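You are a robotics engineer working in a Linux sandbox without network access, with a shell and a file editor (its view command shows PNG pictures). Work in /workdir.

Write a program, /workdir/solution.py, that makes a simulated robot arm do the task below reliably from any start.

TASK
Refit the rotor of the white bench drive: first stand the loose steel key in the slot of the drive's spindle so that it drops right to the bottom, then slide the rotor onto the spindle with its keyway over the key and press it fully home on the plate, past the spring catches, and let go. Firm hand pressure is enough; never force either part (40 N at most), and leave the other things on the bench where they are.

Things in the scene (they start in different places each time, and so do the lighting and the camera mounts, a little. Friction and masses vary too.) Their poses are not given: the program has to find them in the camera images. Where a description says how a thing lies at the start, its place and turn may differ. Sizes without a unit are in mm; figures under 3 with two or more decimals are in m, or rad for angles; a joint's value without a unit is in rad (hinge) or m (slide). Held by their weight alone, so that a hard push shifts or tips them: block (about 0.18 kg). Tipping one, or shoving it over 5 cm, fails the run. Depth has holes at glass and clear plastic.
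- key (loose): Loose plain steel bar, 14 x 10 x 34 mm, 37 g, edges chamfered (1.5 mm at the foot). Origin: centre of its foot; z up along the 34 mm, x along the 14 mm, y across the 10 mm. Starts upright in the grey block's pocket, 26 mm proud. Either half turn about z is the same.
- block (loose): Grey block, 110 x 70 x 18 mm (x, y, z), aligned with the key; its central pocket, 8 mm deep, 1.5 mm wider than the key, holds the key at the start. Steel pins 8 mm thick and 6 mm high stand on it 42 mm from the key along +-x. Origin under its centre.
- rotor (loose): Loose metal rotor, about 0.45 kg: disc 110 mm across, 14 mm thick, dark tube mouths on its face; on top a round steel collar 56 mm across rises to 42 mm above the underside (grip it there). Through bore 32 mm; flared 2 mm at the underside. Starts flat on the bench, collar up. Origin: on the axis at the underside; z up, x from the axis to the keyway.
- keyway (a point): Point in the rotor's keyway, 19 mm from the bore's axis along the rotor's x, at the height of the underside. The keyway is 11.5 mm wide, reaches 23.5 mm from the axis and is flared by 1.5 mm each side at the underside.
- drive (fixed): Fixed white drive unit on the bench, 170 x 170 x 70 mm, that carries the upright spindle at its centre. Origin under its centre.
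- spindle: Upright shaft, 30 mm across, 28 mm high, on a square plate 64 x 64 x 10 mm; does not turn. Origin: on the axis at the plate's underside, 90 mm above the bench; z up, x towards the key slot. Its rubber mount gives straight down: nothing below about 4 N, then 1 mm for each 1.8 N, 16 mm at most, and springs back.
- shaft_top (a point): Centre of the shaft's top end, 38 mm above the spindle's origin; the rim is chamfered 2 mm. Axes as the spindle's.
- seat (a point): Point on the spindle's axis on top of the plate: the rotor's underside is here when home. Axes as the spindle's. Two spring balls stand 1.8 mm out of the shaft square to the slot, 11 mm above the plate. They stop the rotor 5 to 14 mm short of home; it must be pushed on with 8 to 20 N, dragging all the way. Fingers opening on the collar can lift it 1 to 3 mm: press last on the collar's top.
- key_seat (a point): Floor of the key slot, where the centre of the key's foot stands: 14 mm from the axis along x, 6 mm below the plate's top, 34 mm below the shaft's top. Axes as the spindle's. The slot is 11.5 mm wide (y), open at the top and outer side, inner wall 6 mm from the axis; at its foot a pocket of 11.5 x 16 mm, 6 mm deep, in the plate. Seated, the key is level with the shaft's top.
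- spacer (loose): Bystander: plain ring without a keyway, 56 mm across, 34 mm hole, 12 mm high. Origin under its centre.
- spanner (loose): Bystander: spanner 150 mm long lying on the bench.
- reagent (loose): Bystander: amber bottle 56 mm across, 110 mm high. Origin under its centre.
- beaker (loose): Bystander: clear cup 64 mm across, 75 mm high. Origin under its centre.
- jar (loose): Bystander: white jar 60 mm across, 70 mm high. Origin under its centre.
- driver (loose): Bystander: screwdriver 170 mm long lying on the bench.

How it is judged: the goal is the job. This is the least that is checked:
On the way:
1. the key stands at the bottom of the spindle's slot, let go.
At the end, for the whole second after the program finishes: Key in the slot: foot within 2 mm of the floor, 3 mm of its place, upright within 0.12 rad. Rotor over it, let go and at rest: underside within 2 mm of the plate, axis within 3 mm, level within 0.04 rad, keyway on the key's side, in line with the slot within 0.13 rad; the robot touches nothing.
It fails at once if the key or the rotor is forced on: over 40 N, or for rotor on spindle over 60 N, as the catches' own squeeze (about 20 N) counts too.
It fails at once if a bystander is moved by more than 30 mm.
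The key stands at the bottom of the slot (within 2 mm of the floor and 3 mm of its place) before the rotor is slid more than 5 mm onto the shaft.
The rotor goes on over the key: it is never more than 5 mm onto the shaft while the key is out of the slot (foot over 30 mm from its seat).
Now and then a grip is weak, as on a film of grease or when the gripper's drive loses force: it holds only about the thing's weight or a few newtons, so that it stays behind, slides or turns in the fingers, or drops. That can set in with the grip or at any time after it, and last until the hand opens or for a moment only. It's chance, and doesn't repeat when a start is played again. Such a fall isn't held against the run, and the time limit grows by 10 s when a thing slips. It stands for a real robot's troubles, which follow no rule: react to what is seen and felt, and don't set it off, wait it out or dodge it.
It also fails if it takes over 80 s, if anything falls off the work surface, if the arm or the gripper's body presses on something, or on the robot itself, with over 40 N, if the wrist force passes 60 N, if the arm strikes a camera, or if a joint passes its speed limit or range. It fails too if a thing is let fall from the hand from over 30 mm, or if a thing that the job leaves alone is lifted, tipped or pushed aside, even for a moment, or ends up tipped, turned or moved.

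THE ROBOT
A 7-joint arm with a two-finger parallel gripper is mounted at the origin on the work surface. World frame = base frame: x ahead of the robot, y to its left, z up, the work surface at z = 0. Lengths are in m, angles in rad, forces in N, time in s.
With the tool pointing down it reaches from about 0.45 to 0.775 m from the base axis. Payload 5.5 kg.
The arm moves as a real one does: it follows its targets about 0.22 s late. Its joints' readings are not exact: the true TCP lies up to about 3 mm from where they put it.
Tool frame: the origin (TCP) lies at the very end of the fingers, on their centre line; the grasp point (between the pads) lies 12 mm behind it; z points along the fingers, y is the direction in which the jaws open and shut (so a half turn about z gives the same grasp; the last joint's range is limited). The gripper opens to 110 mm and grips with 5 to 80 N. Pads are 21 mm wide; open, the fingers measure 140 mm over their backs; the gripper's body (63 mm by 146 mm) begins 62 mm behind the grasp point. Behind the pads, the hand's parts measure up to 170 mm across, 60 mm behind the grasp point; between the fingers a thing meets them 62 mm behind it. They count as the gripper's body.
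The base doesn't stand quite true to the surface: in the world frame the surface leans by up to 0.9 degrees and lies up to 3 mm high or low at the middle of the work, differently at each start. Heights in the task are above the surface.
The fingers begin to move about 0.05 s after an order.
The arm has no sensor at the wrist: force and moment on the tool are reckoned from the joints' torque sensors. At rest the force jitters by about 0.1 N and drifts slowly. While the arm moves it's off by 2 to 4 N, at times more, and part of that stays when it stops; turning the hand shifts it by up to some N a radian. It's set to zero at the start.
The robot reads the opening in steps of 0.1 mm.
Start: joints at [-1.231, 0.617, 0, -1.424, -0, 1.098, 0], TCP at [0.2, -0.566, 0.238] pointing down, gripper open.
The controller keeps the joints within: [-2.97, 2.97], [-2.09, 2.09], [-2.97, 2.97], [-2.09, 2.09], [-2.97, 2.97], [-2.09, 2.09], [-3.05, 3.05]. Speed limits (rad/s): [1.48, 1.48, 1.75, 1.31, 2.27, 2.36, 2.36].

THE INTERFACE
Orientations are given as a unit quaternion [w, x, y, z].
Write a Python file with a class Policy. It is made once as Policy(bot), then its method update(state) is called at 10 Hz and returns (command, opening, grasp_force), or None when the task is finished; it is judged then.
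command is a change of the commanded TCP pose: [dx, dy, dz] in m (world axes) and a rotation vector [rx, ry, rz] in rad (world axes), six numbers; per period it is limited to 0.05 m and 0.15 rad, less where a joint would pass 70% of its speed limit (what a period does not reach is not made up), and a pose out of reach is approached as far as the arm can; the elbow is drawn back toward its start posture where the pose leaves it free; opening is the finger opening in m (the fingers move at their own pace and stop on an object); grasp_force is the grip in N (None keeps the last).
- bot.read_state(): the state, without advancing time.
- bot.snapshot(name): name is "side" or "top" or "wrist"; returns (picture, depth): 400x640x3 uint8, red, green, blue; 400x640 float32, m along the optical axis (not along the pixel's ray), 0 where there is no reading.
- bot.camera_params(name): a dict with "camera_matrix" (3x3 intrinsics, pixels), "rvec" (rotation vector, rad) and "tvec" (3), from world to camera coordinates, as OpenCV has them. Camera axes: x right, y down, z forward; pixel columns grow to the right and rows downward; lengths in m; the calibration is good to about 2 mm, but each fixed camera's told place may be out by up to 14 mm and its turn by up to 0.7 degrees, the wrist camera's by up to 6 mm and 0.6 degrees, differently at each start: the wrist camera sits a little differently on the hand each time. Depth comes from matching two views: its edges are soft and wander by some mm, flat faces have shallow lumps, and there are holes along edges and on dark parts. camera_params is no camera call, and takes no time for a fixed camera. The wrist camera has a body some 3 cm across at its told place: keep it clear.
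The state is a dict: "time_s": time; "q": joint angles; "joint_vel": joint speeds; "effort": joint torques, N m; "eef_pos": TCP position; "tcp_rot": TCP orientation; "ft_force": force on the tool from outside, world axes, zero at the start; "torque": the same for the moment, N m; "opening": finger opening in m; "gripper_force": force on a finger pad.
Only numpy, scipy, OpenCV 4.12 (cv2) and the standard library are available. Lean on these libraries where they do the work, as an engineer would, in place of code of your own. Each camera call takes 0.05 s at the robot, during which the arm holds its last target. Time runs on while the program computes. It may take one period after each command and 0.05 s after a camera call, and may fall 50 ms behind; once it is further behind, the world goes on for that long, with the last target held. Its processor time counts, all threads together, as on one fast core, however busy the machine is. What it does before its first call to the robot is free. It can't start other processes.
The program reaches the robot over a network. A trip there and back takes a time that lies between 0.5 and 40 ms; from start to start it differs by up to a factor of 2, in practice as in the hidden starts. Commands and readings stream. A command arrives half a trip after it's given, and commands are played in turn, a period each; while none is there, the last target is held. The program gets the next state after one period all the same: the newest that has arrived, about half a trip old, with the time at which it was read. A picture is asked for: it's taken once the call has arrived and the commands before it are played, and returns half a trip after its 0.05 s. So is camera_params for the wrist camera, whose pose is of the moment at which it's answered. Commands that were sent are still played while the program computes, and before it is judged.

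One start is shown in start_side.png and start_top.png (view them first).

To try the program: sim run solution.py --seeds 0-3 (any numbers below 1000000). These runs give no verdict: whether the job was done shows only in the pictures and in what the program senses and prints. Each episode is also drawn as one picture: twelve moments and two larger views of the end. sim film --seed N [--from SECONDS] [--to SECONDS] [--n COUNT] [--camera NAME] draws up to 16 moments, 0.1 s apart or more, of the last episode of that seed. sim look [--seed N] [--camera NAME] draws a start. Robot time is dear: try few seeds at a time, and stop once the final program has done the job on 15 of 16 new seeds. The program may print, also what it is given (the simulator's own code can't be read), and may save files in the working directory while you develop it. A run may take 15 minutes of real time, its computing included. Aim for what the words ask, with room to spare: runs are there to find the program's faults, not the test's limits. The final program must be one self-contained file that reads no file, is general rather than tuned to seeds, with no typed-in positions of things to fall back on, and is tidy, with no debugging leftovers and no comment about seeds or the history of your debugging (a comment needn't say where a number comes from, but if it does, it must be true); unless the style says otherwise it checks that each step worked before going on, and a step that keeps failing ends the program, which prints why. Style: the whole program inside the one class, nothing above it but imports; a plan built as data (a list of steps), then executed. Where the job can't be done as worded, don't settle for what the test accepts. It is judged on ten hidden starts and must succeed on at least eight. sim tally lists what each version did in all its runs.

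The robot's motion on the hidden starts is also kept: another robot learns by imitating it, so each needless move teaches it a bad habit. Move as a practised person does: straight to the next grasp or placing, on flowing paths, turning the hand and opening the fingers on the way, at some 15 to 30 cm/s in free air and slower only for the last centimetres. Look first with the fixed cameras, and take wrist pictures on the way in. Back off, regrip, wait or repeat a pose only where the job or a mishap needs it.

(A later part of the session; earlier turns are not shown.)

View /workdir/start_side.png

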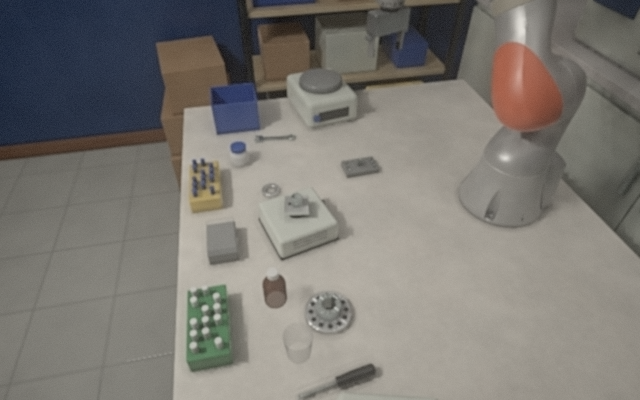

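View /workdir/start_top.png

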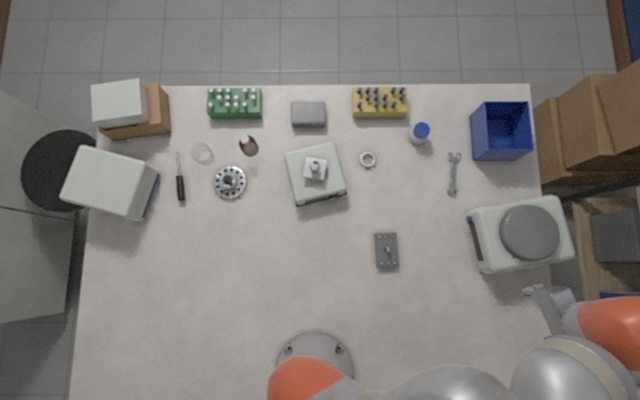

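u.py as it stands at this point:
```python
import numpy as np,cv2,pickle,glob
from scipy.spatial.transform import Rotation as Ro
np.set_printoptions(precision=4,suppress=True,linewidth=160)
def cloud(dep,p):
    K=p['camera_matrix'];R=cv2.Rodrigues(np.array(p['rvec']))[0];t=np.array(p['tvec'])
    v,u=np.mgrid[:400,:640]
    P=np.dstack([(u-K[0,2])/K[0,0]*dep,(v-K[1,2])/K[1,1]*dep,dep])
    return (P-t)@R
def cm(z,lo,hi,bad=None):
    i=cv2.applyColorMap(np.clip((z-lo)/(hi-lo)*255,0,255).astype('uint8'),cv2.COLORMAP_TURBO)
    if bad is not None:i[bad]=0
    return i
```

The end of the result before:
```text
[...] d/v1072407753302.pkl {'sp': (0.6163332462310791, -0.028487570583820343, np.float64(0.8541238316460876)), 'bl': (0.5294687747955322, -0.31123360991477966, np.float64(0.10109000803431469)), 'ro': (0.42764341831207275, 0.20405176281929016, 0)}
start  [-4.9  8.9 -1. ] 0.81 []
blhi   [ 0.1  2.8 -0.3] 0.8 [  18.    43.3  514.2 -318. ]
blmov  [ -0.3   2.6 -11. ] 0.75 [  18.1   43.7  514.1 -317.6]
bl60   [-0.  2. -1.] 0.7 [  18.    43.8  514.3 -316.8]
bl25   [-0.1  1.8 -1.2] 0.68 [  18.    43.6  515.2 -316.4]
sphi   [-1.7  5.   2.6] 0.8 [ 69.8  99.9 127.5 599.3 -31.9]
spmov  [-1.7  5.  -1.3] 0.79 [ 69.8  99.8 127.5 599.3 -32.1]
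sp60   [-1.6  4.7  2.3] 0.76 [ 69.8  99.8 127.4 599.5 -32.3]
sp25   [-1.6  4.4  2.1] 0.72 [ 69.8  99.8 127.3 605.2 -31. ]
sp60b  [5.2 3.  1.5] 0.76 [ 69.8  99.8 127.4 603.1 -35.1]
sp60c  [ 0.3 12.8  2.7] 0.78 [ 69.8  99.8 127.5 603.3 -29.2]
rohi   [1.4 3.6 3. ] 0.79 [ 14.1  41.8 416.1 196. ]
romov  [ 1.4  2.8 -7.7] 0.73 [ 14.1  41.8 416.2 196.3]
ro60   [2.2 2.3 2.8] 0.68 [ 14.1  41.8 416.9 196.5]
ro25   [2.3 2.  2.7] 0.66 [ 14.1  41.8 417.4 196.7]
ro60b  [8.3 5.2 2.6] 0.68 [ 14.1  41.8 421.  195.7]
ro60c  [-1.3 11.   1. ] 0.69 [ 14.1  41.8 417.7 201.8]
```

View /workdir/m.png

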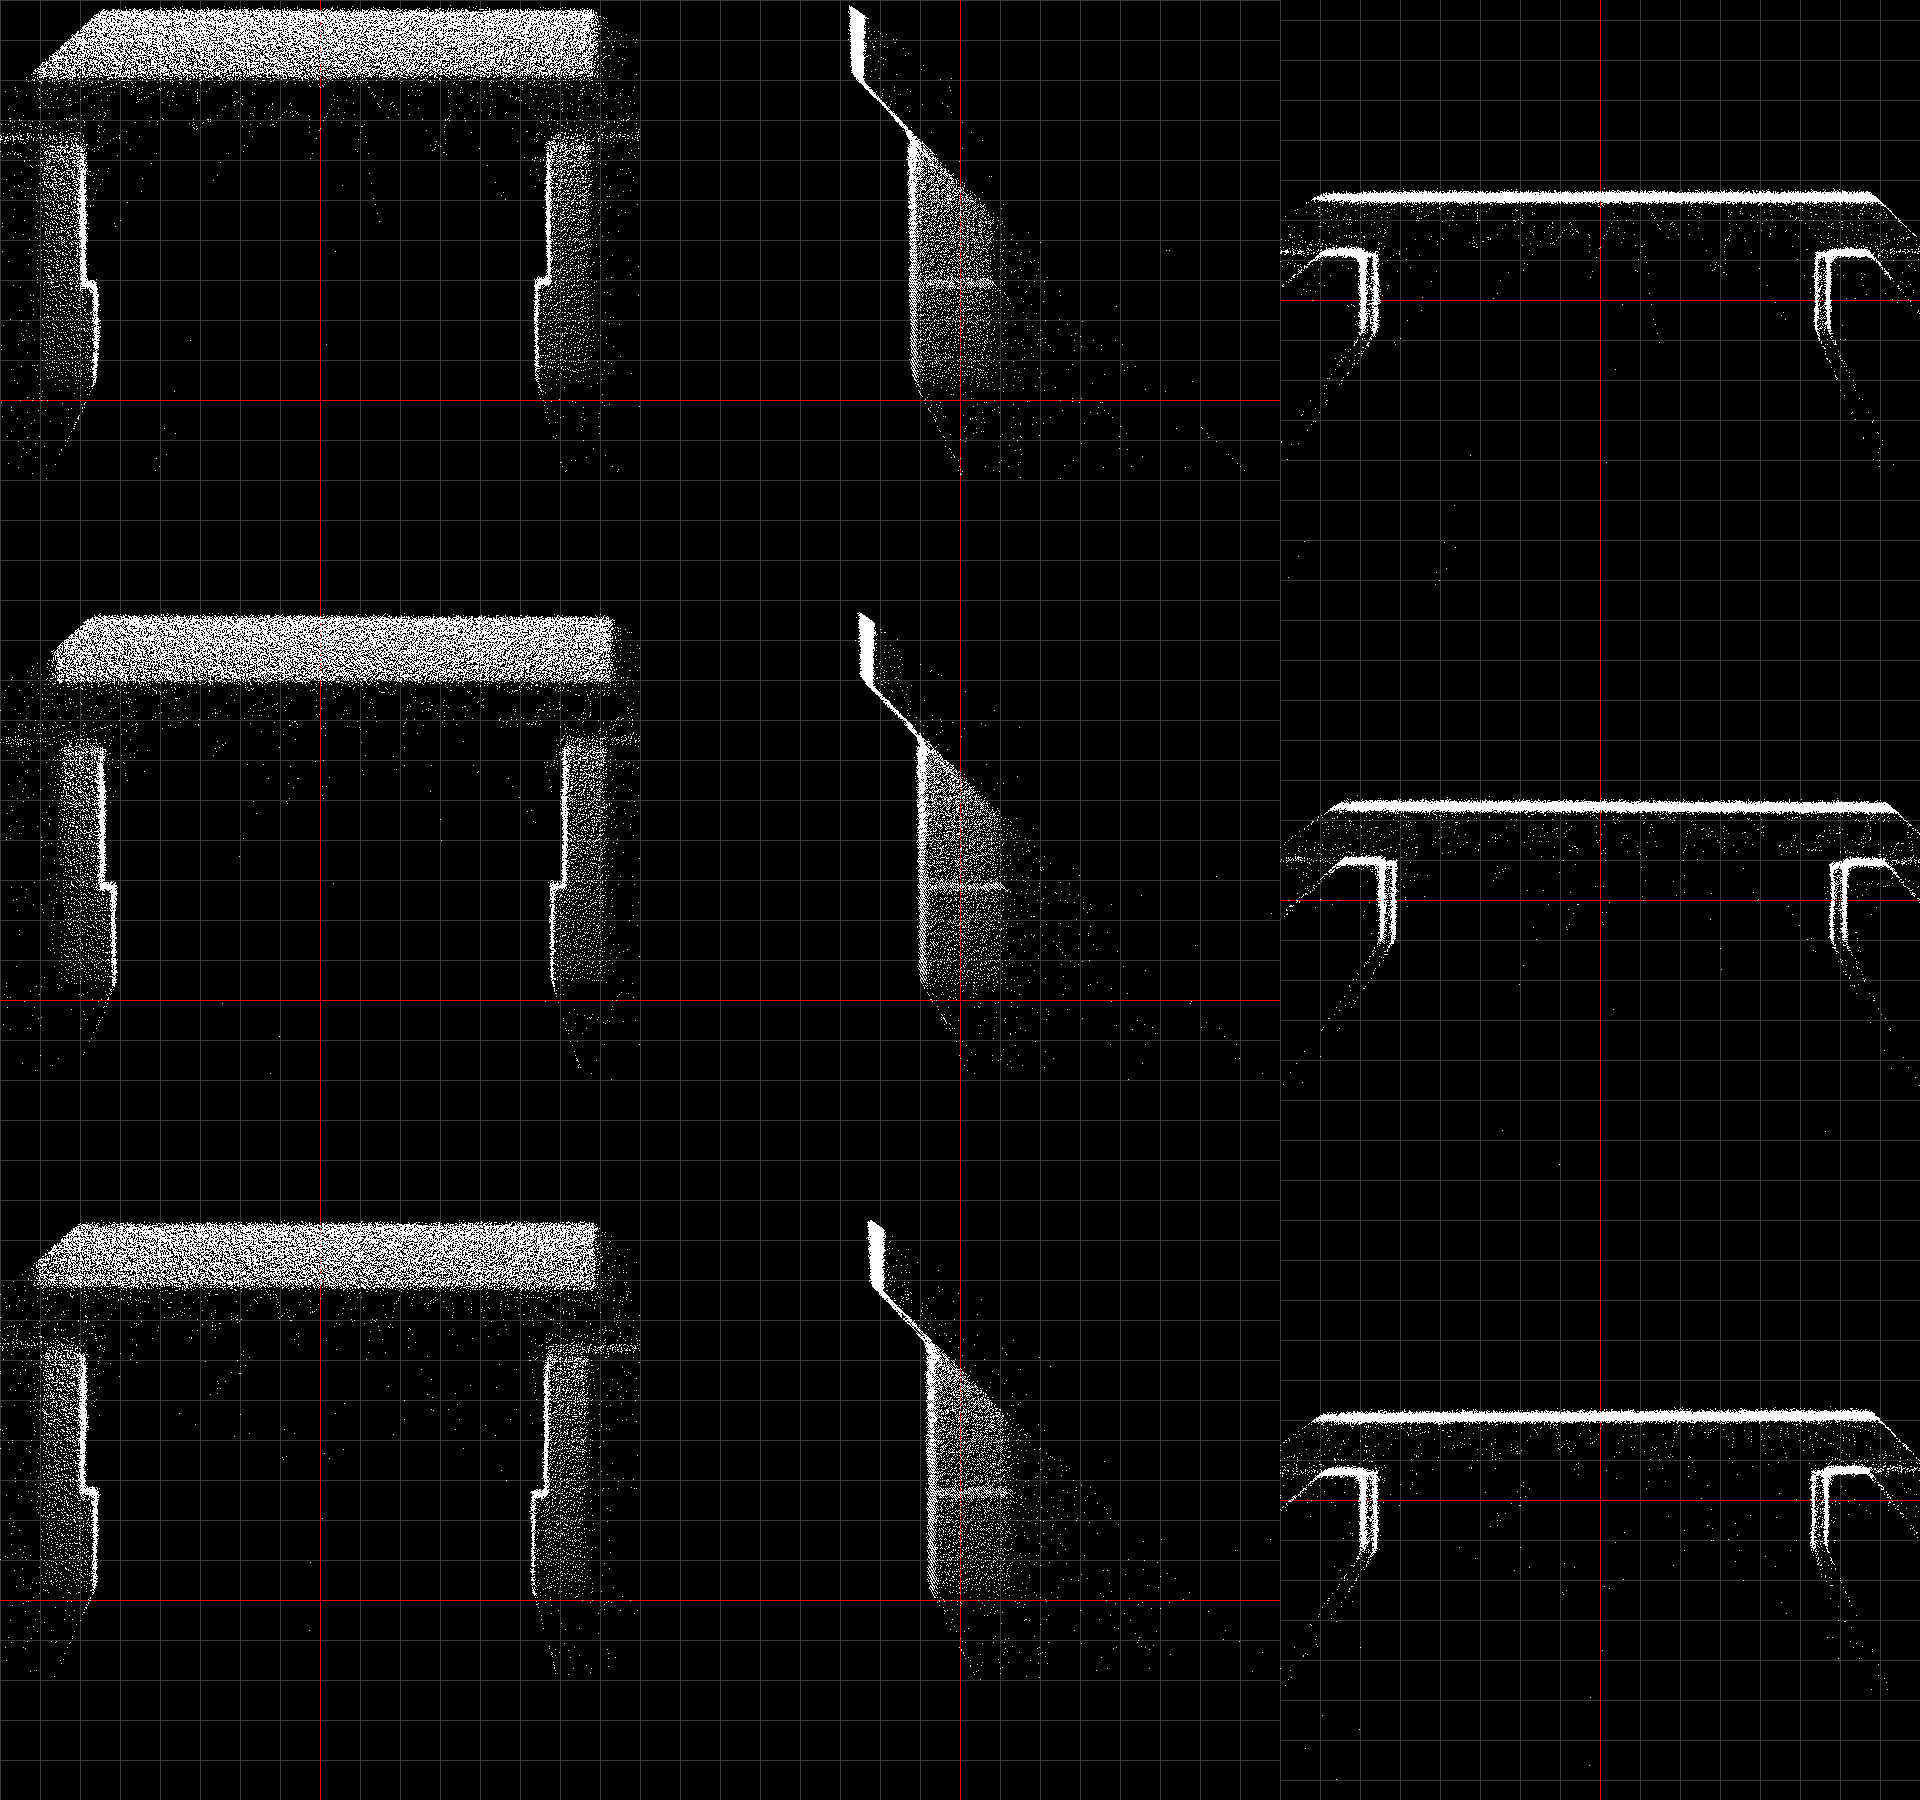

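```bash
cd /workdir; cat > perc.py <<'E'
from types import SimpleNamespace

import cv2
import numpy as np
from scipy import ndimage
from scipy.optimize import least_squares
from scipy.spatial.transform import Rotation


class Policy:
    # ------------------------------------------------------------------ geometry

    @staticmethod
    def frame(origin, normal=(0, 0, 1), yaw=0.0):
        """4x4 pose at origin, turned by yaw and then leant so that its z is the normal."""
        lean = Rotation.align_vectors([normal], [[0, 0, 1]])[0]
        pose = np.eye(4)
        pose[:3, :3] = (lean * Rotation.from_euler("z", yaw)).as_matrix()
        pose[:3, 3] = origin
        return pose

    @staticmethod
    def shift(x=0.0, y=0.0, z=0.0, yaw=0.0, pitch=0.0):
        pose = np.eye(4)
        pose[:3, :3] = Rotation.from_euler("ZY", [yaw, pitch]).as_matrix()
        pose[:3, 3] = x, y, z
        return pose

    @staticmethod
    def local(points, pose):
        return (points - pose[:3, 3]) @ pose[:3, :3]

    @staticmethod
    def heading(pose):
        return np.arctan2(pose[1, 0], pose[0, 0])

    @staticmethod
    def nearest(angle, near, period=2 * np.pi):
        return near + (angle - near + period / 2) % period - period / 2

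    @staticmethod
    def box(length, width):
        """Signed distance to a rectangle, for points given as complex numbers."""
        return lambda p: np.maximum(abs(p.real) - length / 2, abs(p.imag) - width / 2)

    @staticmethod
    def fit_plane(points, start, bands):
        """Slopes and height (a, b, c) of the plane z = ax + by + c, refitted in narrowing bands."""
        basis = np.c_[points[:, :2], np.ones(len(points))]
        plane = np.array([0, 0, start], float)
        for band in bands:
            close = abs(points[:, 2] - basis @ plane) < band
            if close.sum() < 60:
                return None
            plane = np.linalg.lstsq(basis[close], points[close, 2], rcond=None)[0]
        return plane

    @staticmethod
    def unproject(depth, matrix):
        rows, cols = np.mgrid[:depth.shape[0], :depth.shape[1]].astype(np.float32)
        return np.dstack([(cols - matrix[0, 2]) / matrix[0, 0] * depth,
                          (rows - matrix[1, 2]) / matrix[1, 1] * depth, depth]).astype(np.float32)

    @staticmethod
    def camera_pose(params):
        pose = np.eye(4)
        pose[:3, :3] = cv2.Rodrigues(np.asarray(params["rvec"], float))[0]
        pose[:3, 3] = np.ravel(params["tvec"])
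        return np.linalg.inv(pose)

    @staticmethod
    def tool_pose(state):
        pose = np.eye(4)
        pose[:3, :3] = Rotation.from_quat(state["tcp_rot"], scalar_first=True).as_matrix()
        pose[:3, 3] = state["eef_pos"]
        return pose

    # ---------------------------------------------------------------- perception

    def make_view(self, picture, depth, matrix, camera, tool=None):
        return SimpleNamespace(grey=cv2.cvtColor(picture, cv2.COLOR_RGB2GRAY), depth=depth, matrix=matrix,
                               cloud=self.unproject(depth, matrix), camera=camera, tool=tool)

    def patch(self, view, pose, radius, step=1):
        """Points, grey values and camera position in the pose's frame, for the pixels around its origin."""
        relative = np.linalg.inv(view.camera) @ pose
        centre = view.matrix @ relative[:3, 3]
        distance = max(centre[2], 0.05)
        col, row = centre[:2] / distance
        half = 1.15 * radius * view.matrix[0, 0] / distance
        window = tuple(slice(max(int(c - half), 0), max(int(c + half), 0), step) for c in (row, col))
        valid = view.depth[window] > 0
        return (self.local(view.cloud[window][valid], relative), view.grey[window][valid],
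                self.local(np.zeros(3), relative))

    @staticmethod
    def pierce(points, eye, height):
        """Where the points' rays cross the level at this height, as complex numbers."""
        reach = (height - eye[2]) / np.minimum(points[:, 2] - eye[2], -1e-3)
        return (eye[0] + (points[:, 0] - eye[0]) * reach) + 1j * (eye[1] + (points[:, 1] - eye[1]) * reach)

    def level_on(self, view, pose, radius, height, inner=0.0, band=0.012):
        """The pose, leant and lifted so that a flat face seen around it lies at this height."""
        points = self.patch(view, pose, radius, step=1 + int(radius / 0.05))[0]
        ring = np.hypot(points[:, 0], points[:, 1])
        points = points[(ring > inner) & (ring < radius) & (abs(points[:, 2] - height) < band)]
        if len(points) < 100:
            return None
        plane = self.fit_plane(points, np.median(points[:, 2]), (band / 2, 0.003, 0.002, 0.0015))
        if plane is None:
            return None
        return pose @ self.frame((0, 0, plane[2]), (-plane[0], -plane[1], 1)) @ self.shift(z=-height)

    def fit_outline(self, view, pose, radius, faces, turn=True):
        """Slide the pose in its plane until the outlines of its raised faces match the depth picture.

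        Each face is (signed distance function, height, wall height, depth below it that counts as
        outside). Returns None if the outlines don't match.
        """
        points, _, eye = self.patch(view, pose, radius)
        for band, soft in ((0.008, 0.002), (0.002, 0.0005)):
            samples = []
            for shape, height, wall, drop in faces:
                top, foot = self.pierce(points, eye, height), self.pierce(points, eye, height - wall)
                use = np.flatnonzero((abs(np.minimum(shape(top), shape(foot))) < band)
                                     & (points[:, 2] < height + 0.003))
                use = use[::1 + len(use) // 1200]
                samples.append((shape, top[use], foot[use], points[use, 2] > height - drop))
            if sum(len(s[1]) for s in samples) < 100:
                return None

            def mismatch(x):
                offset, spin = (x[0] + 1j * x[1]) * 1e-3, np.exp(-1j * x[2] * 0.03 * turn)
                parts = [0.5 - inside - 0.5 * np.tanh(
                    (np.minimum(shape((top - offset) * spin), shape((foot - offset) * spin)) - x[3] * 1e-3) / soft)
                    for shape, top, foot, inside in samples]
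                return np.concatenate(parts + [x * [0.01, 0.01, 0.01, 0.5]])

            fit = least_squares(mismatch, np.zeros(4), method="lm", xtol=1e-2, ftol=1e-3, max_nfev=60)
            step = self.shift(fit.x[0] * 1e-3, fit.x[1] * 1e-3, yaw=fit.x[2] * 0.03 * turn)
            pose, points, eye = pose @ step, self.local(points, step), self.local(eye, step)
        self.dbg = (round(fit.x[3], 2), round(float(np.mean(abs(fit.fun) > 0.5)), 3))
        return pose if np.mean(abs(fit.fun) > 0.5) < 0.2 else None

    def centre_on(self, view, pose, radius, height, least=40):
        """The pose, moved to the middle of the flat face near this height and to its level."""
        points = self.patch(view, pose @ self.shift(z=height), radius)[0]
        points = points[(np.hypot(points[:, 0], points[:, 1]) < radius) & (abs(points[:, 2]) < 0.005)]
        if len(points) < least:
            return None
        level = np.median(points[:, 2])
        face = points[abs(points[:, 2] - level) < 0.0015]
        middle = np.percentile(face[:, :2], [2, 98], axis=0).mean(axis=0)
        return pose @ self.shift(*middle, np.median(face[:, 2]))

    def calibrate_wrist(self, view, opening):
        """Shift of the told wrist camera that puts the fingers it sees where they really are."""
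        points = self.local(view.cloud[view.depth > 0], np.linalg.inv(view.camera) @ view.tool)
        eye = self.local(view.camera[:3, 3], view.tool)
        points = points[(points[:, 2] > -0.055) & (abs(points[:, 1]) < 0.3)]
        error = np.zeros(3)
        for band in (0.008, 0.003, 0.0015):
            near = points[points[:, 2] < 0.01] - error
            x, out, z = near[:, 0], abs(near[:, 1]) - opening / 2, near[:, 2]
            front = (abs(x + 0.0105) < band) & (abs(out - 0.009) < 0.004) & (abs(z + 0.016) < 0.010)
            pad = (abs(x) < 0.007) & (abs(out) < band) & (abs(z + 0.012) < 0.008)
            sides = [pad & (sign * near[:, 1] > 0) for sign in (-1, 1)]
            if min(front.sum(), sides[0].sum(), sides[1].sum()) < 20:
                return None
            error += [np.median(x[front]) + 0.0105, np.mean([np.median(near[s, 1]) for s in sides]), 0]
        points, eye = points - error, eye - error
        points = points[points[:, 0] > eye[0] + 0.02]
        crossing = eye + (points - eye) * ((-0.0105 - eye[0]) / (points[:, 0] - eye[0]))[:, None]
        strip = (abs(abs(crossing[:, 1]) - opening / 2 - 0.008) < 0.005) & (abs(crossing[:, 2]) < 0.012)
        along = crossing[strip, 2]
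        finger = (points[strip, 2] < 0.03)[np.argsort(along)]
        error[2] = np.sort(along)[np.argmax(np.cumsum(2 * finger - 1))]
        return -error

    def see_key(self, view, guess):
        """Pose of the key standing near the guess."""
        pose = self.centre_on(view, guess, 0.03, 0.034)
        if pose is not None:
            pose = self.fit_outline(view, pose, 0.035, [(self.box(0.014, 0.010), 0.034, 0.008, 0.008)], turn=False)
        return pose

    def see_block(self, view, guess):
        pose = self.level_on(view, guess, 0.2, 0.0, inner=0.07, band=0.02)
        if pose is not None:
            pose = self.centre_on(view, pose, 0.085, 0.018)
        if pose is not None:
            pose = self.fit_outline(view, pose, 0.085, [(self.box(0.110, 0.070), 0.018, 0.009, 0.009)])
        return pose

    def see_spindle(self, view, guess):
        """Pose of the spindle's seat, turned by the plate's edges only."""
        pose = self.level_on(view, guess, 0.22, -0.100, inner=0.11, band=0.02)
        if pose is not None:
            pose = self.centre_on(view, pose, 0.065, 0.0)
        if pose is not None:
            pose = self.fit_outline(view, pose, 0.06, [(self.box(0.064, 0.064), 0.0, 0.010, 0.015)])
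        return pose

    def notch_angle(self, view, pose, height, span, angles, drop=0.003):
        """Of these angles, the one at which a face lacks most between two radii, and the share it lacks."""
        points, _, eye = self.patch(view, pose @ self.shift(z=height), span[1] + 0.01)
        points = points[points[:, 2] < 0.004]
        spots = self.pierce(points, eye, 0.0)
        ring = (abs(spots) > span[0]) & (abs(spots) < span[1])
        turned = spots[ring] * np.exp(-1j * angles)[:, None]
        inside = (turned.real > 0) & (abs(turned.imag) < 0.0055)
        share = inside @ np.clip(-points[ring, 2] / drop, 0, 1) / (inside.sum(axis=1) + 1)
        self.dbg2 = share
        return angles[np.argmax(share)], share.max()

    def see_rotor(self, view, guess):
        """Pose of the rotor; its turn is the one nearest the guess that fits the twelve tube mouths."""
        pose = self.level_on(view, guess, 0.05, 0.014, inner=0.032)
        if pose is not None:
            pose = self.fit_outline(view, pose, 0.075, turn=False, faces=[
                (lambda p: abs(p) - 0.055, 0.014, 0.007, 0.007), (lambda p: abs(p) - 0.028, 0.042, 0.014, 0.014)])
        if pose is not None:
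            pose = self.level_on(view, pose, 0.052, 0.014, inner=0.031, band=0.004)
        return pose

    def mouth_phase(self, view, pose, radius=0.042):
        points, grey, eye = self.patch(view, pose @ self.shift(z=0.014), 0.055)
        spots = self.pierce(points, eye, 0.0)
        ring = (abs(abs(spots) - radius) < 0.003) & (abs(points[:, 2]) < 0.002)
        wave = np.exp(12j * np.angle(spots[ring]))
        basis = np.c_[wave.real, wave.imag, np.ones(ring.sum()), spots[ring].real, spots[ring].imag]
        fit = np.linalg.lstsq(basis, -np.log(grey[ring] + 5.0), rcond=None)[0]
        return np.arctan2(fit[1], fit[0]) / 12, np.hypot(fit[0], fit[1])
E
cat > a2.py <<'E'
from u import *
from perc import Policy
import time
S=Policy()
def draw(im,v,pose,pts,col):
    T=np.linalg.inv(v.camera)@pose;q=(np.array(pts)@T[:3,:3].T+T[:3,3])@v.matrix.T;q=q[:,:2]/q[:,2:]
    cv2.polylines(im,[np.round(((q+.5)*4-.5)*16).astype('i4')],True,col,1,cv2.LINE_AA,4)
rect=lambda a,b,z,x=0:[(x+i*a/2,j*b/2,z) for i,j in((1,1),(1,-1),(-1,-1),(-1,1))]
circ=lambda r,z,x=0,y=0:[(x+r*np.cos(t),y+r*np.sin(t),z) for t in np.linspace(0,6.283,50)]
if __name__=='__main__':
  rows=[]
  for j,f in enumerate(sorted(glob.glob('d/v*.pkl'))):
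    o,log,pics=pickle.load(open(f,'rb'));print(f)
    p=pics[0];K=p['p']['camera_matrix'];T=S.tool_pose(p['b']);C=S.camera_pose(p['p']);mount=np.linalg.inv(T)@C
    v=S.make_view(*p['im'],K,C,T);t=time.time();e=S.calibrate_wrist(v,p['b']['opening']);print('cal',e*1e3,time.time()-t)
    mount[:3,3]+=e;row=[]
    for p in pics[1:]:
        a,b=p['a1'],p['b'];w=(b['time_s']-.05-a['time_s'])/(b['time_s']-a['time_s'])
        T=S.tool_pose(a);T[:3,3]+=w*(b['eef_pos']-a['eef_pos'])
        t=time.time();v=S.make_view(*p['im'],K,T@mount,T);k=p['tag'][:2];x,y,an=o['f'][k];ex=''
        im=cv2.resize(cv2.convertScaleAbs(p['im'][0][...,::-1],alpha=1.5),None,fx=4,fy=4,interpolation=cv2.INTER_CUBIC);t=time.time()
        if k=='bl':
            B=S.see_block(v,S.frame((x,y,0),yaw=an));P=S.see_key(v,B@S.shift(z=.01));ex=S.local(P[:3,3],B)*1e3
            draw(im,v,P,rect(.014,.01,.034),(0,0,255));draw(im,v,B,rect(.11,.07,.018),(0,0,255))
        if k=='sp':
            P=S.see_spindle(v,S.frame((x,y,.1),yaw=an));a_,s=S.notch_angle(v,P,.028,(.007,.012),np.arange(4)*np.pi/2);P=P@S.shift(yaw=a_);ex=S.dbg2
            for c in(rect(.064,.064,0),rect(.016,.0115,0,.014),circ(.015,.026)):draw(im,v,P,c,(0,0,255))
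        if k=='ro':
            P=S.level_on(v,S.frame((x,y,0)),.2,0,.08,.02);P=S.centre_on(v,P,.06,.042);P=S.see_rotor(v,P);a_,s=S.notch_angle(v,P,.042,(.018,.023),np.arange(180)*np.pi/90);P=P@S.shift(yaw=a_)
            ph=[S.mouth_phase(v,P,r) for r in(.038,.04,.042,.044,.046)];ex=(round(s,2),np.degrees(ph[2][0]).round(1),np.round([q[1] for q in ph],2))
            for c in(circ(.055,.014),circ(.028,.042),circ(.016,.042),rect(.0075,.0115,.042,.01975)):draw(im,v,P,c,(0,0,255))
        print(p['tag'].ljust(6),(P[:3,3]*1e3).round(2),np.degrees(S.heading(P)).round(1),(P[:2,2]*1e3).round(1),S.dbg,ex,round(time.time()-t,3))
        if p['tag'] in('bl25','sp60','ro60'):row.append((p['tag'],im[130*4:290*4,260*4:420*4]))
    rows.append(np.hstack([r[1] for r in sorted(row,key=lambda r:r[0])]))
    x,y,an=o['f']['sp'];v=S.make_view(*o['top'][0],o['top'][1]['camera_matrix'],S.camera_pose(o['top'][1]))
    P=S.level_on(v,S.frame((x,y,.1),yaw=an),.08,-.03,.045,.02);P=S.centre_on(v,P,.06,0);print(np.degrees(an+S.notch_angle(v,P,.028,(.004,.015),np.arange(4)*np.pi/2,.02)[0]),S.dbg2)
  cv2.imwrite('m.png',np.vstack(rows))
E
OMP_NUM_THREADS=1 python3 a2.py
```

View /workdir/m.png

```text
d/v1070566313092.pkl
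cal [1.2027 0.9329 3.8448] 0.024970054626464844
blhi   [ 480.95 -318.52    4.44] 7.9 [-8. -6.] (np.float64(-0.35), 0.014) [0.9577 0.2452 9.5051] 0.013
blmov  [ 480.79 -319.1     4.84] 7.5 [-7.5 -5.7] (np.float64(-0.17), 0.02) [0.1046 0.0019 9.9228] 0.017
bl60   [ 481.46 -319.25    4.92] 7.8 [-7.5 -4.9] (np.float64(-0.15), 0.041) [0.2543 0.0357 9.7443] 0.02
bl25   [ 481.55 -319.26    5.1 ] 7.9 [-7.3 -4.6] (np.float64(-0.27), 0.036) [0.0818 0.0421 9.8206] 0.021
sphi   [590.21 -77.97  98.18] -17.7 [-11.2  -7.5] (np.float64(0.13), 0.052) [0.1165 0.1481 0.1106 0.9009] 0.009
spmov  [590.32 -78.09  98.06] -17.4 [-11.2  -7.7] (np.float64(0.16), 0.033) [0.1068 0.0747 0.0539 0.8825] 0.009
sp60   [590.42 -78.34  98.21] -17.6 [-11.3  -7.1] (np.float64(0.26), 0.041) [0.0993 0.0901 0.1162 0.8694] 0.01
sp25   [590.64 -78.5   98.22] -17.3 [-11.6  -6.7] (np.float64(0.24), 0.041) [0.0692 0.     0.0618 0.8934] 0.01
sp60b  [590.75 -80.05  97.83] -17.7 [-8.7  1.7] (np.float64(0.28), 0.055) [0.1493 0.1084 0.1075 0.9426] 0.009
sp60c  [592.26 -77.66  98.53] -17.9 [-20.6  -5.5] (np.float64(0.11), 0.053) [0.1354 0.0852 0.0873 0.925 ] 0.009
rohi   [430.61 304.95  -3.08] -16.0 [-12.2  -7.6] (np.float64(-0.39), 0.123) (np.float64(0.97), np.float64(-12.3), array([0.61, 0.71, 0.71, 0.68, 0.45])) 0.012
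romov  [431.03 304.73  -4.58] -14.0 [-11.1  -6.4] (np.float64(-0.31), 0.111) (np.float64(0.98), np.float64(-14.5), array([0.56, 0.66, 0.65, 0.64, 0.42])) 0.014
ro60   [431.78 304.55  -2.89] -14.0 [-11.9  -6. ] (np.float64(-0.26), 0.089) (np.float64(0.99), np.float64(-14.2), array([0.54, 0.62, 0.62, 0.63, 0.42])) 0.02
ro25   [432.28 304.5   -2.83] -12.0 [-11.1  -5.8] (np.float64(-0.37), 0.105) (np.float64(0.99), np.float64(13.9), array([0.53, 0.6 , 0.6 , 0.6 , 0.4 ])) 0.025
ro60b  [432.22 302.99  -3.34] -12.0 [-11.1   3.8] (np.float64(-0.27), 0.098) (np.float64(0.99), np.float64(13.6), array([0.61, 0.7 , 0.67, 0.66, 0.46])) 0.022
ro60c  [432.92 305.81  -2.46] -16.0 [-20.2  -6.1] (np.float64(-0.23), 0.118) (np.float64(0.99), np.float64(-12.2), array([0.64, 0.74, 0.72, 0.72, 0.48])) 0.018
344.3606414794922 [0.0723 0.1267 0.1862 0.5934]
d/v1070642663517.pkl
cal [-1.0309 -3.2461  4.1901] 0.015810489654541016
rohi   [ 406.88 -242.82    1.85] 84.0 [17.9  0.4] (np.float64(-0.64), 0.121) (np.float64(0.97), np.float64(-10.1), array([0.38, 0.43, 0.44, 0.43, 0.28])) 0.013
romov  [ 407.26 -243.11    1.39] 86.0 [19.5 -0.1] (np.float64(-0.5), 0.104) (np.float64(0.98), np.float64(-11.9), array([0.38, 0.43, 0.44, 0.43, 0.28])) 0.014
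ro60   [ 407.78 -243.53    1.1 ] 86.0 [17.7  1.1] (np.float64(-0.5), 0.098) (np.float64(0.99), np.float64(-11.9), array([0.37, 0.42, 0.43, 0.43, 0.29])) 0.018
ro25   [ 408.04 -243.55    0.93] 88.0 [19.9  0.5] (np.float64(-0.59), 0.113) (np.float64(0.97), np.float64(-13.9), array([0.38, 0.43, 0.43, 0.44, 0.28])) 0.023
ro60b  [ 407.87 -244.64    0.94] 92.0 [18.8  7.3] (np.float64(-0.53), 0.108) (np.float64(0.99), np.float64(12.0), array([0.43, 0.47, 0.46, 0.46, 0.28])) 0.018
ro60c  [ 409.53 -242.73    1.71] 90.0 [10.2 -3. ] (np.float64(-0.67), 0.11) (np.float64(0.94), np.float64(14.0), array([0.4 , 0.45, 0.47, 0.46, 0.31])) 0.019
sphi   [573.37  45.94  99.56] 7.0 [17.   1.5] (np.float64(-0.15), 0.042) [0.9078 0.1177 0.085  0.1564] 0.009
spmov  [573.47  45.73  98.98] 7.2 [17.1  1.5] (np.float64(-0.06), 0.031) [0.9219 0.1505 0.1142 0.1637] 0.008
sp60   [573.79  45.53  99.35] 7.4 [17.   1.6] (np.float64(-0.06), 0.034) [0.9053 0.1193 0.1538 0.1286] 0.011
sp25   [574.    45.66  99.19] 7.5 [16.6  2. ] (np.float64(0.02), 0.041) [0.8726 0.1375 0.0787 0.1284] 0.01
sp60b  [574.6   44.61  99.31] 7.8 [14.5  7.7] (np.float64(-0.12), 0.041) [0.9714 0.181  0.1252 0.1626] 0.009
sp60c  [575.04  47.    99.76] 7.2 [10.2 -2.2] (np.float64(0.03), 0.01) [0.9481 0.1132 0.1393 0.1726] 0.009
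blhi   [498.75 246.02   9.79] 6.1 [16.2  1.1] (np.float64(-0.36), 0.034) [0.616  0.1585 9.2005] 0.013
blmov  [499.4  245.95   9.71] 6.5 [16.2  1.4] (np.float64(-0.17), 0.041) [0.4281 0.1224 9.6076] 0.012
bl60   [499.73 246.2    9.59] 6.2 [15.5  1.7] (np.float64(-0.23), 0.041) [0.4415 0.1889 9.645 ] 0.014
bl25   [499.99 246.1    9.4 ] 6.5 [15.3  2. ] (np.float64(-0.21), 0.051) [0.3383 0.1566 9.6101] 0.016
7.703072547912598 [0.6551 0.113  0.0967 0.1142]
d/v1072407753302.pkl
cal [-3.2444  1.4651  1.2782] 0.012853145599365234
blhi   [ 516.37 -316.27    6.82] 7.0 [-0.1 -2.4] (np.float64(-0.33), 0.056) [ 0.3638 -0.0154  9.2623] 0.011
blmov  [ 516.57 -316.21    6.77] 7.0 [ 0.1 -2.2] (np.float64(-0.43), 0.037) [ 0.5958 -0.2567  9.5666] 0.013
bl60   [ 516.9  -315.58    6.88] 7.1 [ 0.  -1.9] (np.float64(-0.27), 0.06) [0.5744 0.3855 9.7751] 0.014
bl25   [ 517.16 -315.58    6.55] 7.2 [ 0.1 -1.7] (np.float64(-0.39), 0.045) [0.3063 0.1194 9.5302] 0.015
sphi   [602.69 -33.83 100.88] -37.8 [ 1.8 -4.8] (np.float64(0.04), 0.067) [0.1244 0.1301 0.143  0.8932] 0.007
spmov  [602.8  -33.66 100.24] -37.6 [ 1.9 -4.9] (np.float64(-0.07), 0.067) [0.0874 0.0885 0.1508 0.9022] 0.007
sp60   [603.01 -33.52 100.64] -37.8 [ 1.6 -4.6] (np.float64(-0.11), 0.069) [0.1417 0.1617 0.1395 0.8878] 0.008
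sp25   [603.31 -33.48 100.42] -38.1 [ 1.5 -4.5] (np.float64(0.03), 0.035) [0.128  0.     0.0597 0.8291] 0.01
sp60b  [604.09 -35.23 100.14] -37.8 [-5.2 -3. ] (np.float64(0.12), 0.054) [0.12   0.1134 0.1017 0.8794] 0.01
sp60c  [604.61 -32.21 100.85] -37.7 [ -0.3 -12.9] (np.float64(-0.06), 0.063) [0.1239 0.1346 0.1049 0.9511] 0.009
rohi   [416.6  197.73   2.44] 168.0 [-2.1 -1.7] (np.float64(-0.73), 0.124) (np.float64(0.96), np.float64(-13.9), array([0.74, 0.86, 0.86, 0.83, 0.52])) 0.012
romov  [416.99 198.06   0.54] 168.0 [ 0.3 -2.8] (np.float64(-0.72), 0.094) (np.float64(0.95), np.float64(-14.2), array([0.7 , 0.77, 0.77, 0.72, 0.47])) 0.015
ro60   [417.55 198.46   1.81] 168.0 [-1.5 -2.1] (np.float64(-0.55), 0.108) (np.float64(0.9), np.float64(-14.2), array([0.66, 0.74, 0.73, 0.71, 0.44])) 0.018
ro25   [418.   198.67   1.64] 168.0 [-1.7 -2.3] (np.float64(-0.74), 0.117) (np.float64(0.94), np.float64(-14.1), array([0.65, 0.68, 0.69, 0.67, 0.42])) 0.024
ro60b  [418.7  198.25   1.43] 166.0 [-7.7 -4.8] (np.float64(-0.53), 0.111) (np.float64(0.99), np.float64(-12.4), array([0.65, 0.7 , 0.69, 0.7 , 0.44])) 0.019
ro60c  [417.68 200.51   2.29] 168.0 [  1.2 -10.1] (np.float64(-0.5), 0.095) (np.float64(0.95), np.float64(-14.2), array([0.73, 0.79, 0.77, 0.81, 0.54])) 0.019
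318.9376907348633 [0.1493 0.1916 0.092  0.4969]
```

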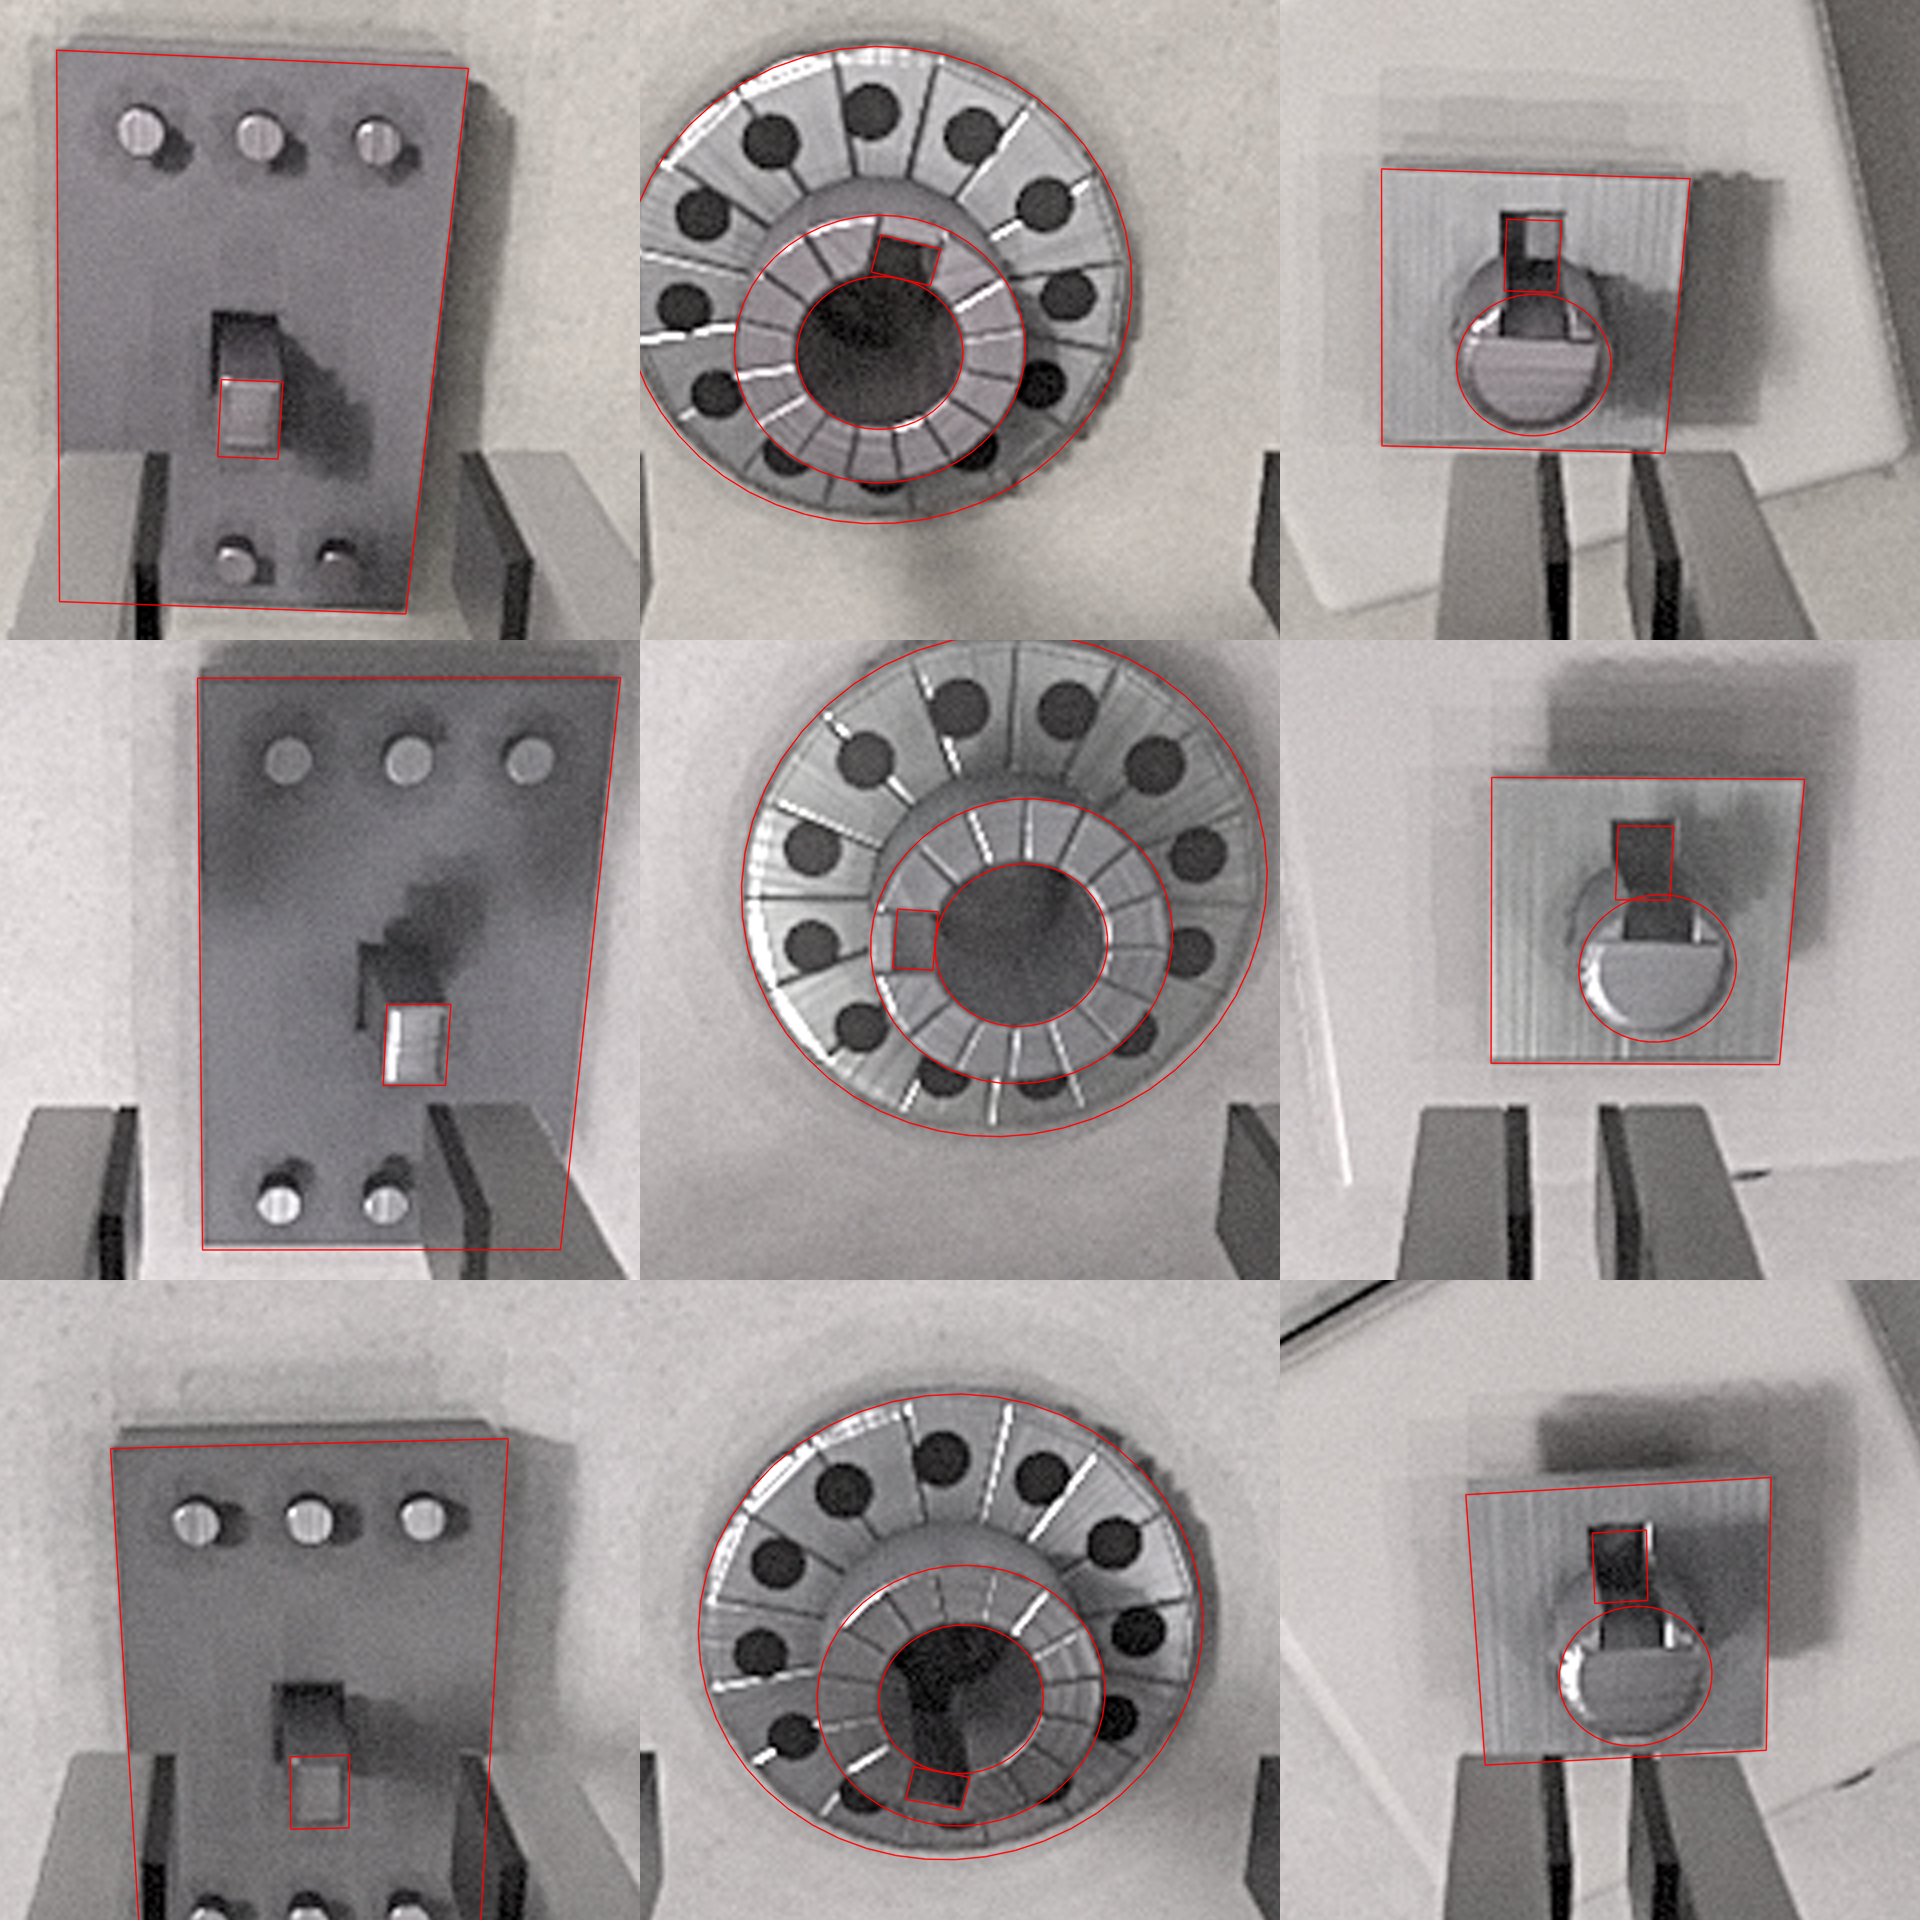

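```bash
cd /workdir; cat > a3.py <<'E'
from a2 import *
for j,f in enumerate(sorted(glob.glob('d/v*.pkl'))):
    o,log,pics=pickle.load(open(f,'rb'));print(f)
    p=pics[0];K=p['p']['camera_matrix'];T=S.tool_pose(p['b']);C=S.camera_pose(p['p']);mount=np.linalg.inv(T)@C
    v=S.make_view(*p['im'],K,C,T);e=S.calibrate_wrist(v,p['b']['opening']);print(e*1e3)
    for p in pics:
        if p['tag'] in('rohi','ro60','ro60b','ro60c'):
            T=S.tool_pose(p['b']);print('  cal',S.calibrate_wrist(S.make_view(*p['im'],K,T@mount,T),p['b']['opening'])*1e3)
    mount[:3,3]+=e
    p=pics[0];T=S.tool_pose(p['b']);v=S.make_view(*p['im'],K,T@mount,T);q=S.local(v.cloud[v.depth>0],np.linalg.inv(mount));out=abs(q[:,1])-p['b']['opening']/2
    for z in np.arange(-.06,0,.01):
        m=(abs(q[:,2]-z-.005)<.005)&(abs(out-.009)<.003)&(abs(q[:,0])<.02);print(round(np.median(q[m,0])*1e3,2),end=' ')
    m=(abs(q[:,2]+.09)<.006)&(abs(q[:,1])<.05);print('body',np.median(q[m,0])*1e3)
    m=(abs(q[:,2]+.025)<.003)&(abs(out-.0015)<.0006)&(abs(q[:,0])<.007);print('padtop',np.median(q[m,2])*1e3)
    m=(abs(q[:,2]+.012)<.008)&(abs(out)<.002)&(abs(q[:,0])<.007);print('padin',np.median(out[m])*1e3)
    for p in pics:
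        if p['tag'] not in('sphi','sp60','sp25'):continue
        T=S.tool_pose(p['b']);v=S.make_view(*p['im'],K,T@mount,T);x,y,an=o['f']['sp']
        P=S.see_spindle(v,S.frame((x,y,.1),yaw=an));a_,s=S.notch_angle(v,P,.028,(.007,.012),np.arange(4)*np.pi/2);P=P@S.shift(yaw=a_)
        q=S.patch(v,P,.06)[0]*1e3
        m=(abs(q[:,1])<3)&(q[:,2]>4)&(q[:,2]<22)&(abs(q[:,0]-6)<4)
        m2=(abs(q[:,1])<25)&(q[:,2]>-7)&(q[:,2]<-3)&(abs(q[:,0]-32)<4)
        m3=(abs(q[:,1])<10)&(q[:,2]>25)&(abs(q[:,0]+4)<6)&(q[:,2]<31)
        print(p['tag'],'wall',np.median(q[m,0]).round(2),m.sum(),'platewall',np.median(q[m2,0]).round(2),'top',np.median(q[m3,2]).round(2))
E
python3 a3.py
```

```text
d/v1070566313092.pkl
[1.2027 0.9329 3.8448]
  cal [1.3322 1.0081 4.0838]
  cal [1.3463 0.9526 4.1104]
  cal [1.2744 0.9564 3.9752]
  cal [1.3303 1.0081 4.0801]
-10.76 -10.72 -10.65 -10.66 -10.48 -10.43 body -24.49801721449138
padtop -25.480020985675367
padin -0.26970734183152933
sphi wall 5.95 33 platewall 32.06 top 27.84
sp60 wall 5.96 53 platewall 32.15 top 27.87
sp25 wall 6.23 92 platewall 32.39 top 28.09
d/v1070642663517.pkl
[-1.0309 -3.2461  4.1901]
  cal [-1.0648 -3.2232  3.0105]
  cal [-1.0442 -3.2973  3.0487]
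  cal [-1.0131 -3.2815  3.1052]
  cal [-1.0575 -3.2939  3.0244]
-10.6 -10.66 -10.68 -10.52 -10.55 -10.45 body -24.377746741720998
padtop -24.351885615206214
padin -0.4280178162968315
sphi wall 6.4 33 platewall 31.5 top 27.77
sp60 wall 5.93 58 platewall 31.89 top 27.74
sp25 wall 5.98 83 platewall 31.96 top 27.76
d/v1072407753302.pkl
[-3.2444  1.4651  1.2782]
  cal [-3.3698  1.62    1.0553]
  cal [-3.2926  1.5585  1.1945]
  cal [-3.2632  1.5966  2.3654]
  cal [-3.2607  1.5719  1.252 ]
-10.51 -10.48 -10.48 -10.47 -10.5 -10.41 body -24.10853776023163
padtop -25.72868647092375
padin -0.4861107011579907
sphi wall 5.95 37 platewall 31.89 top 27.74
sp60 wall 5.77 62 platewall 31.99 top 27.65
sp25 wall 6.09 97 platewall 32.14 top 27.75
```

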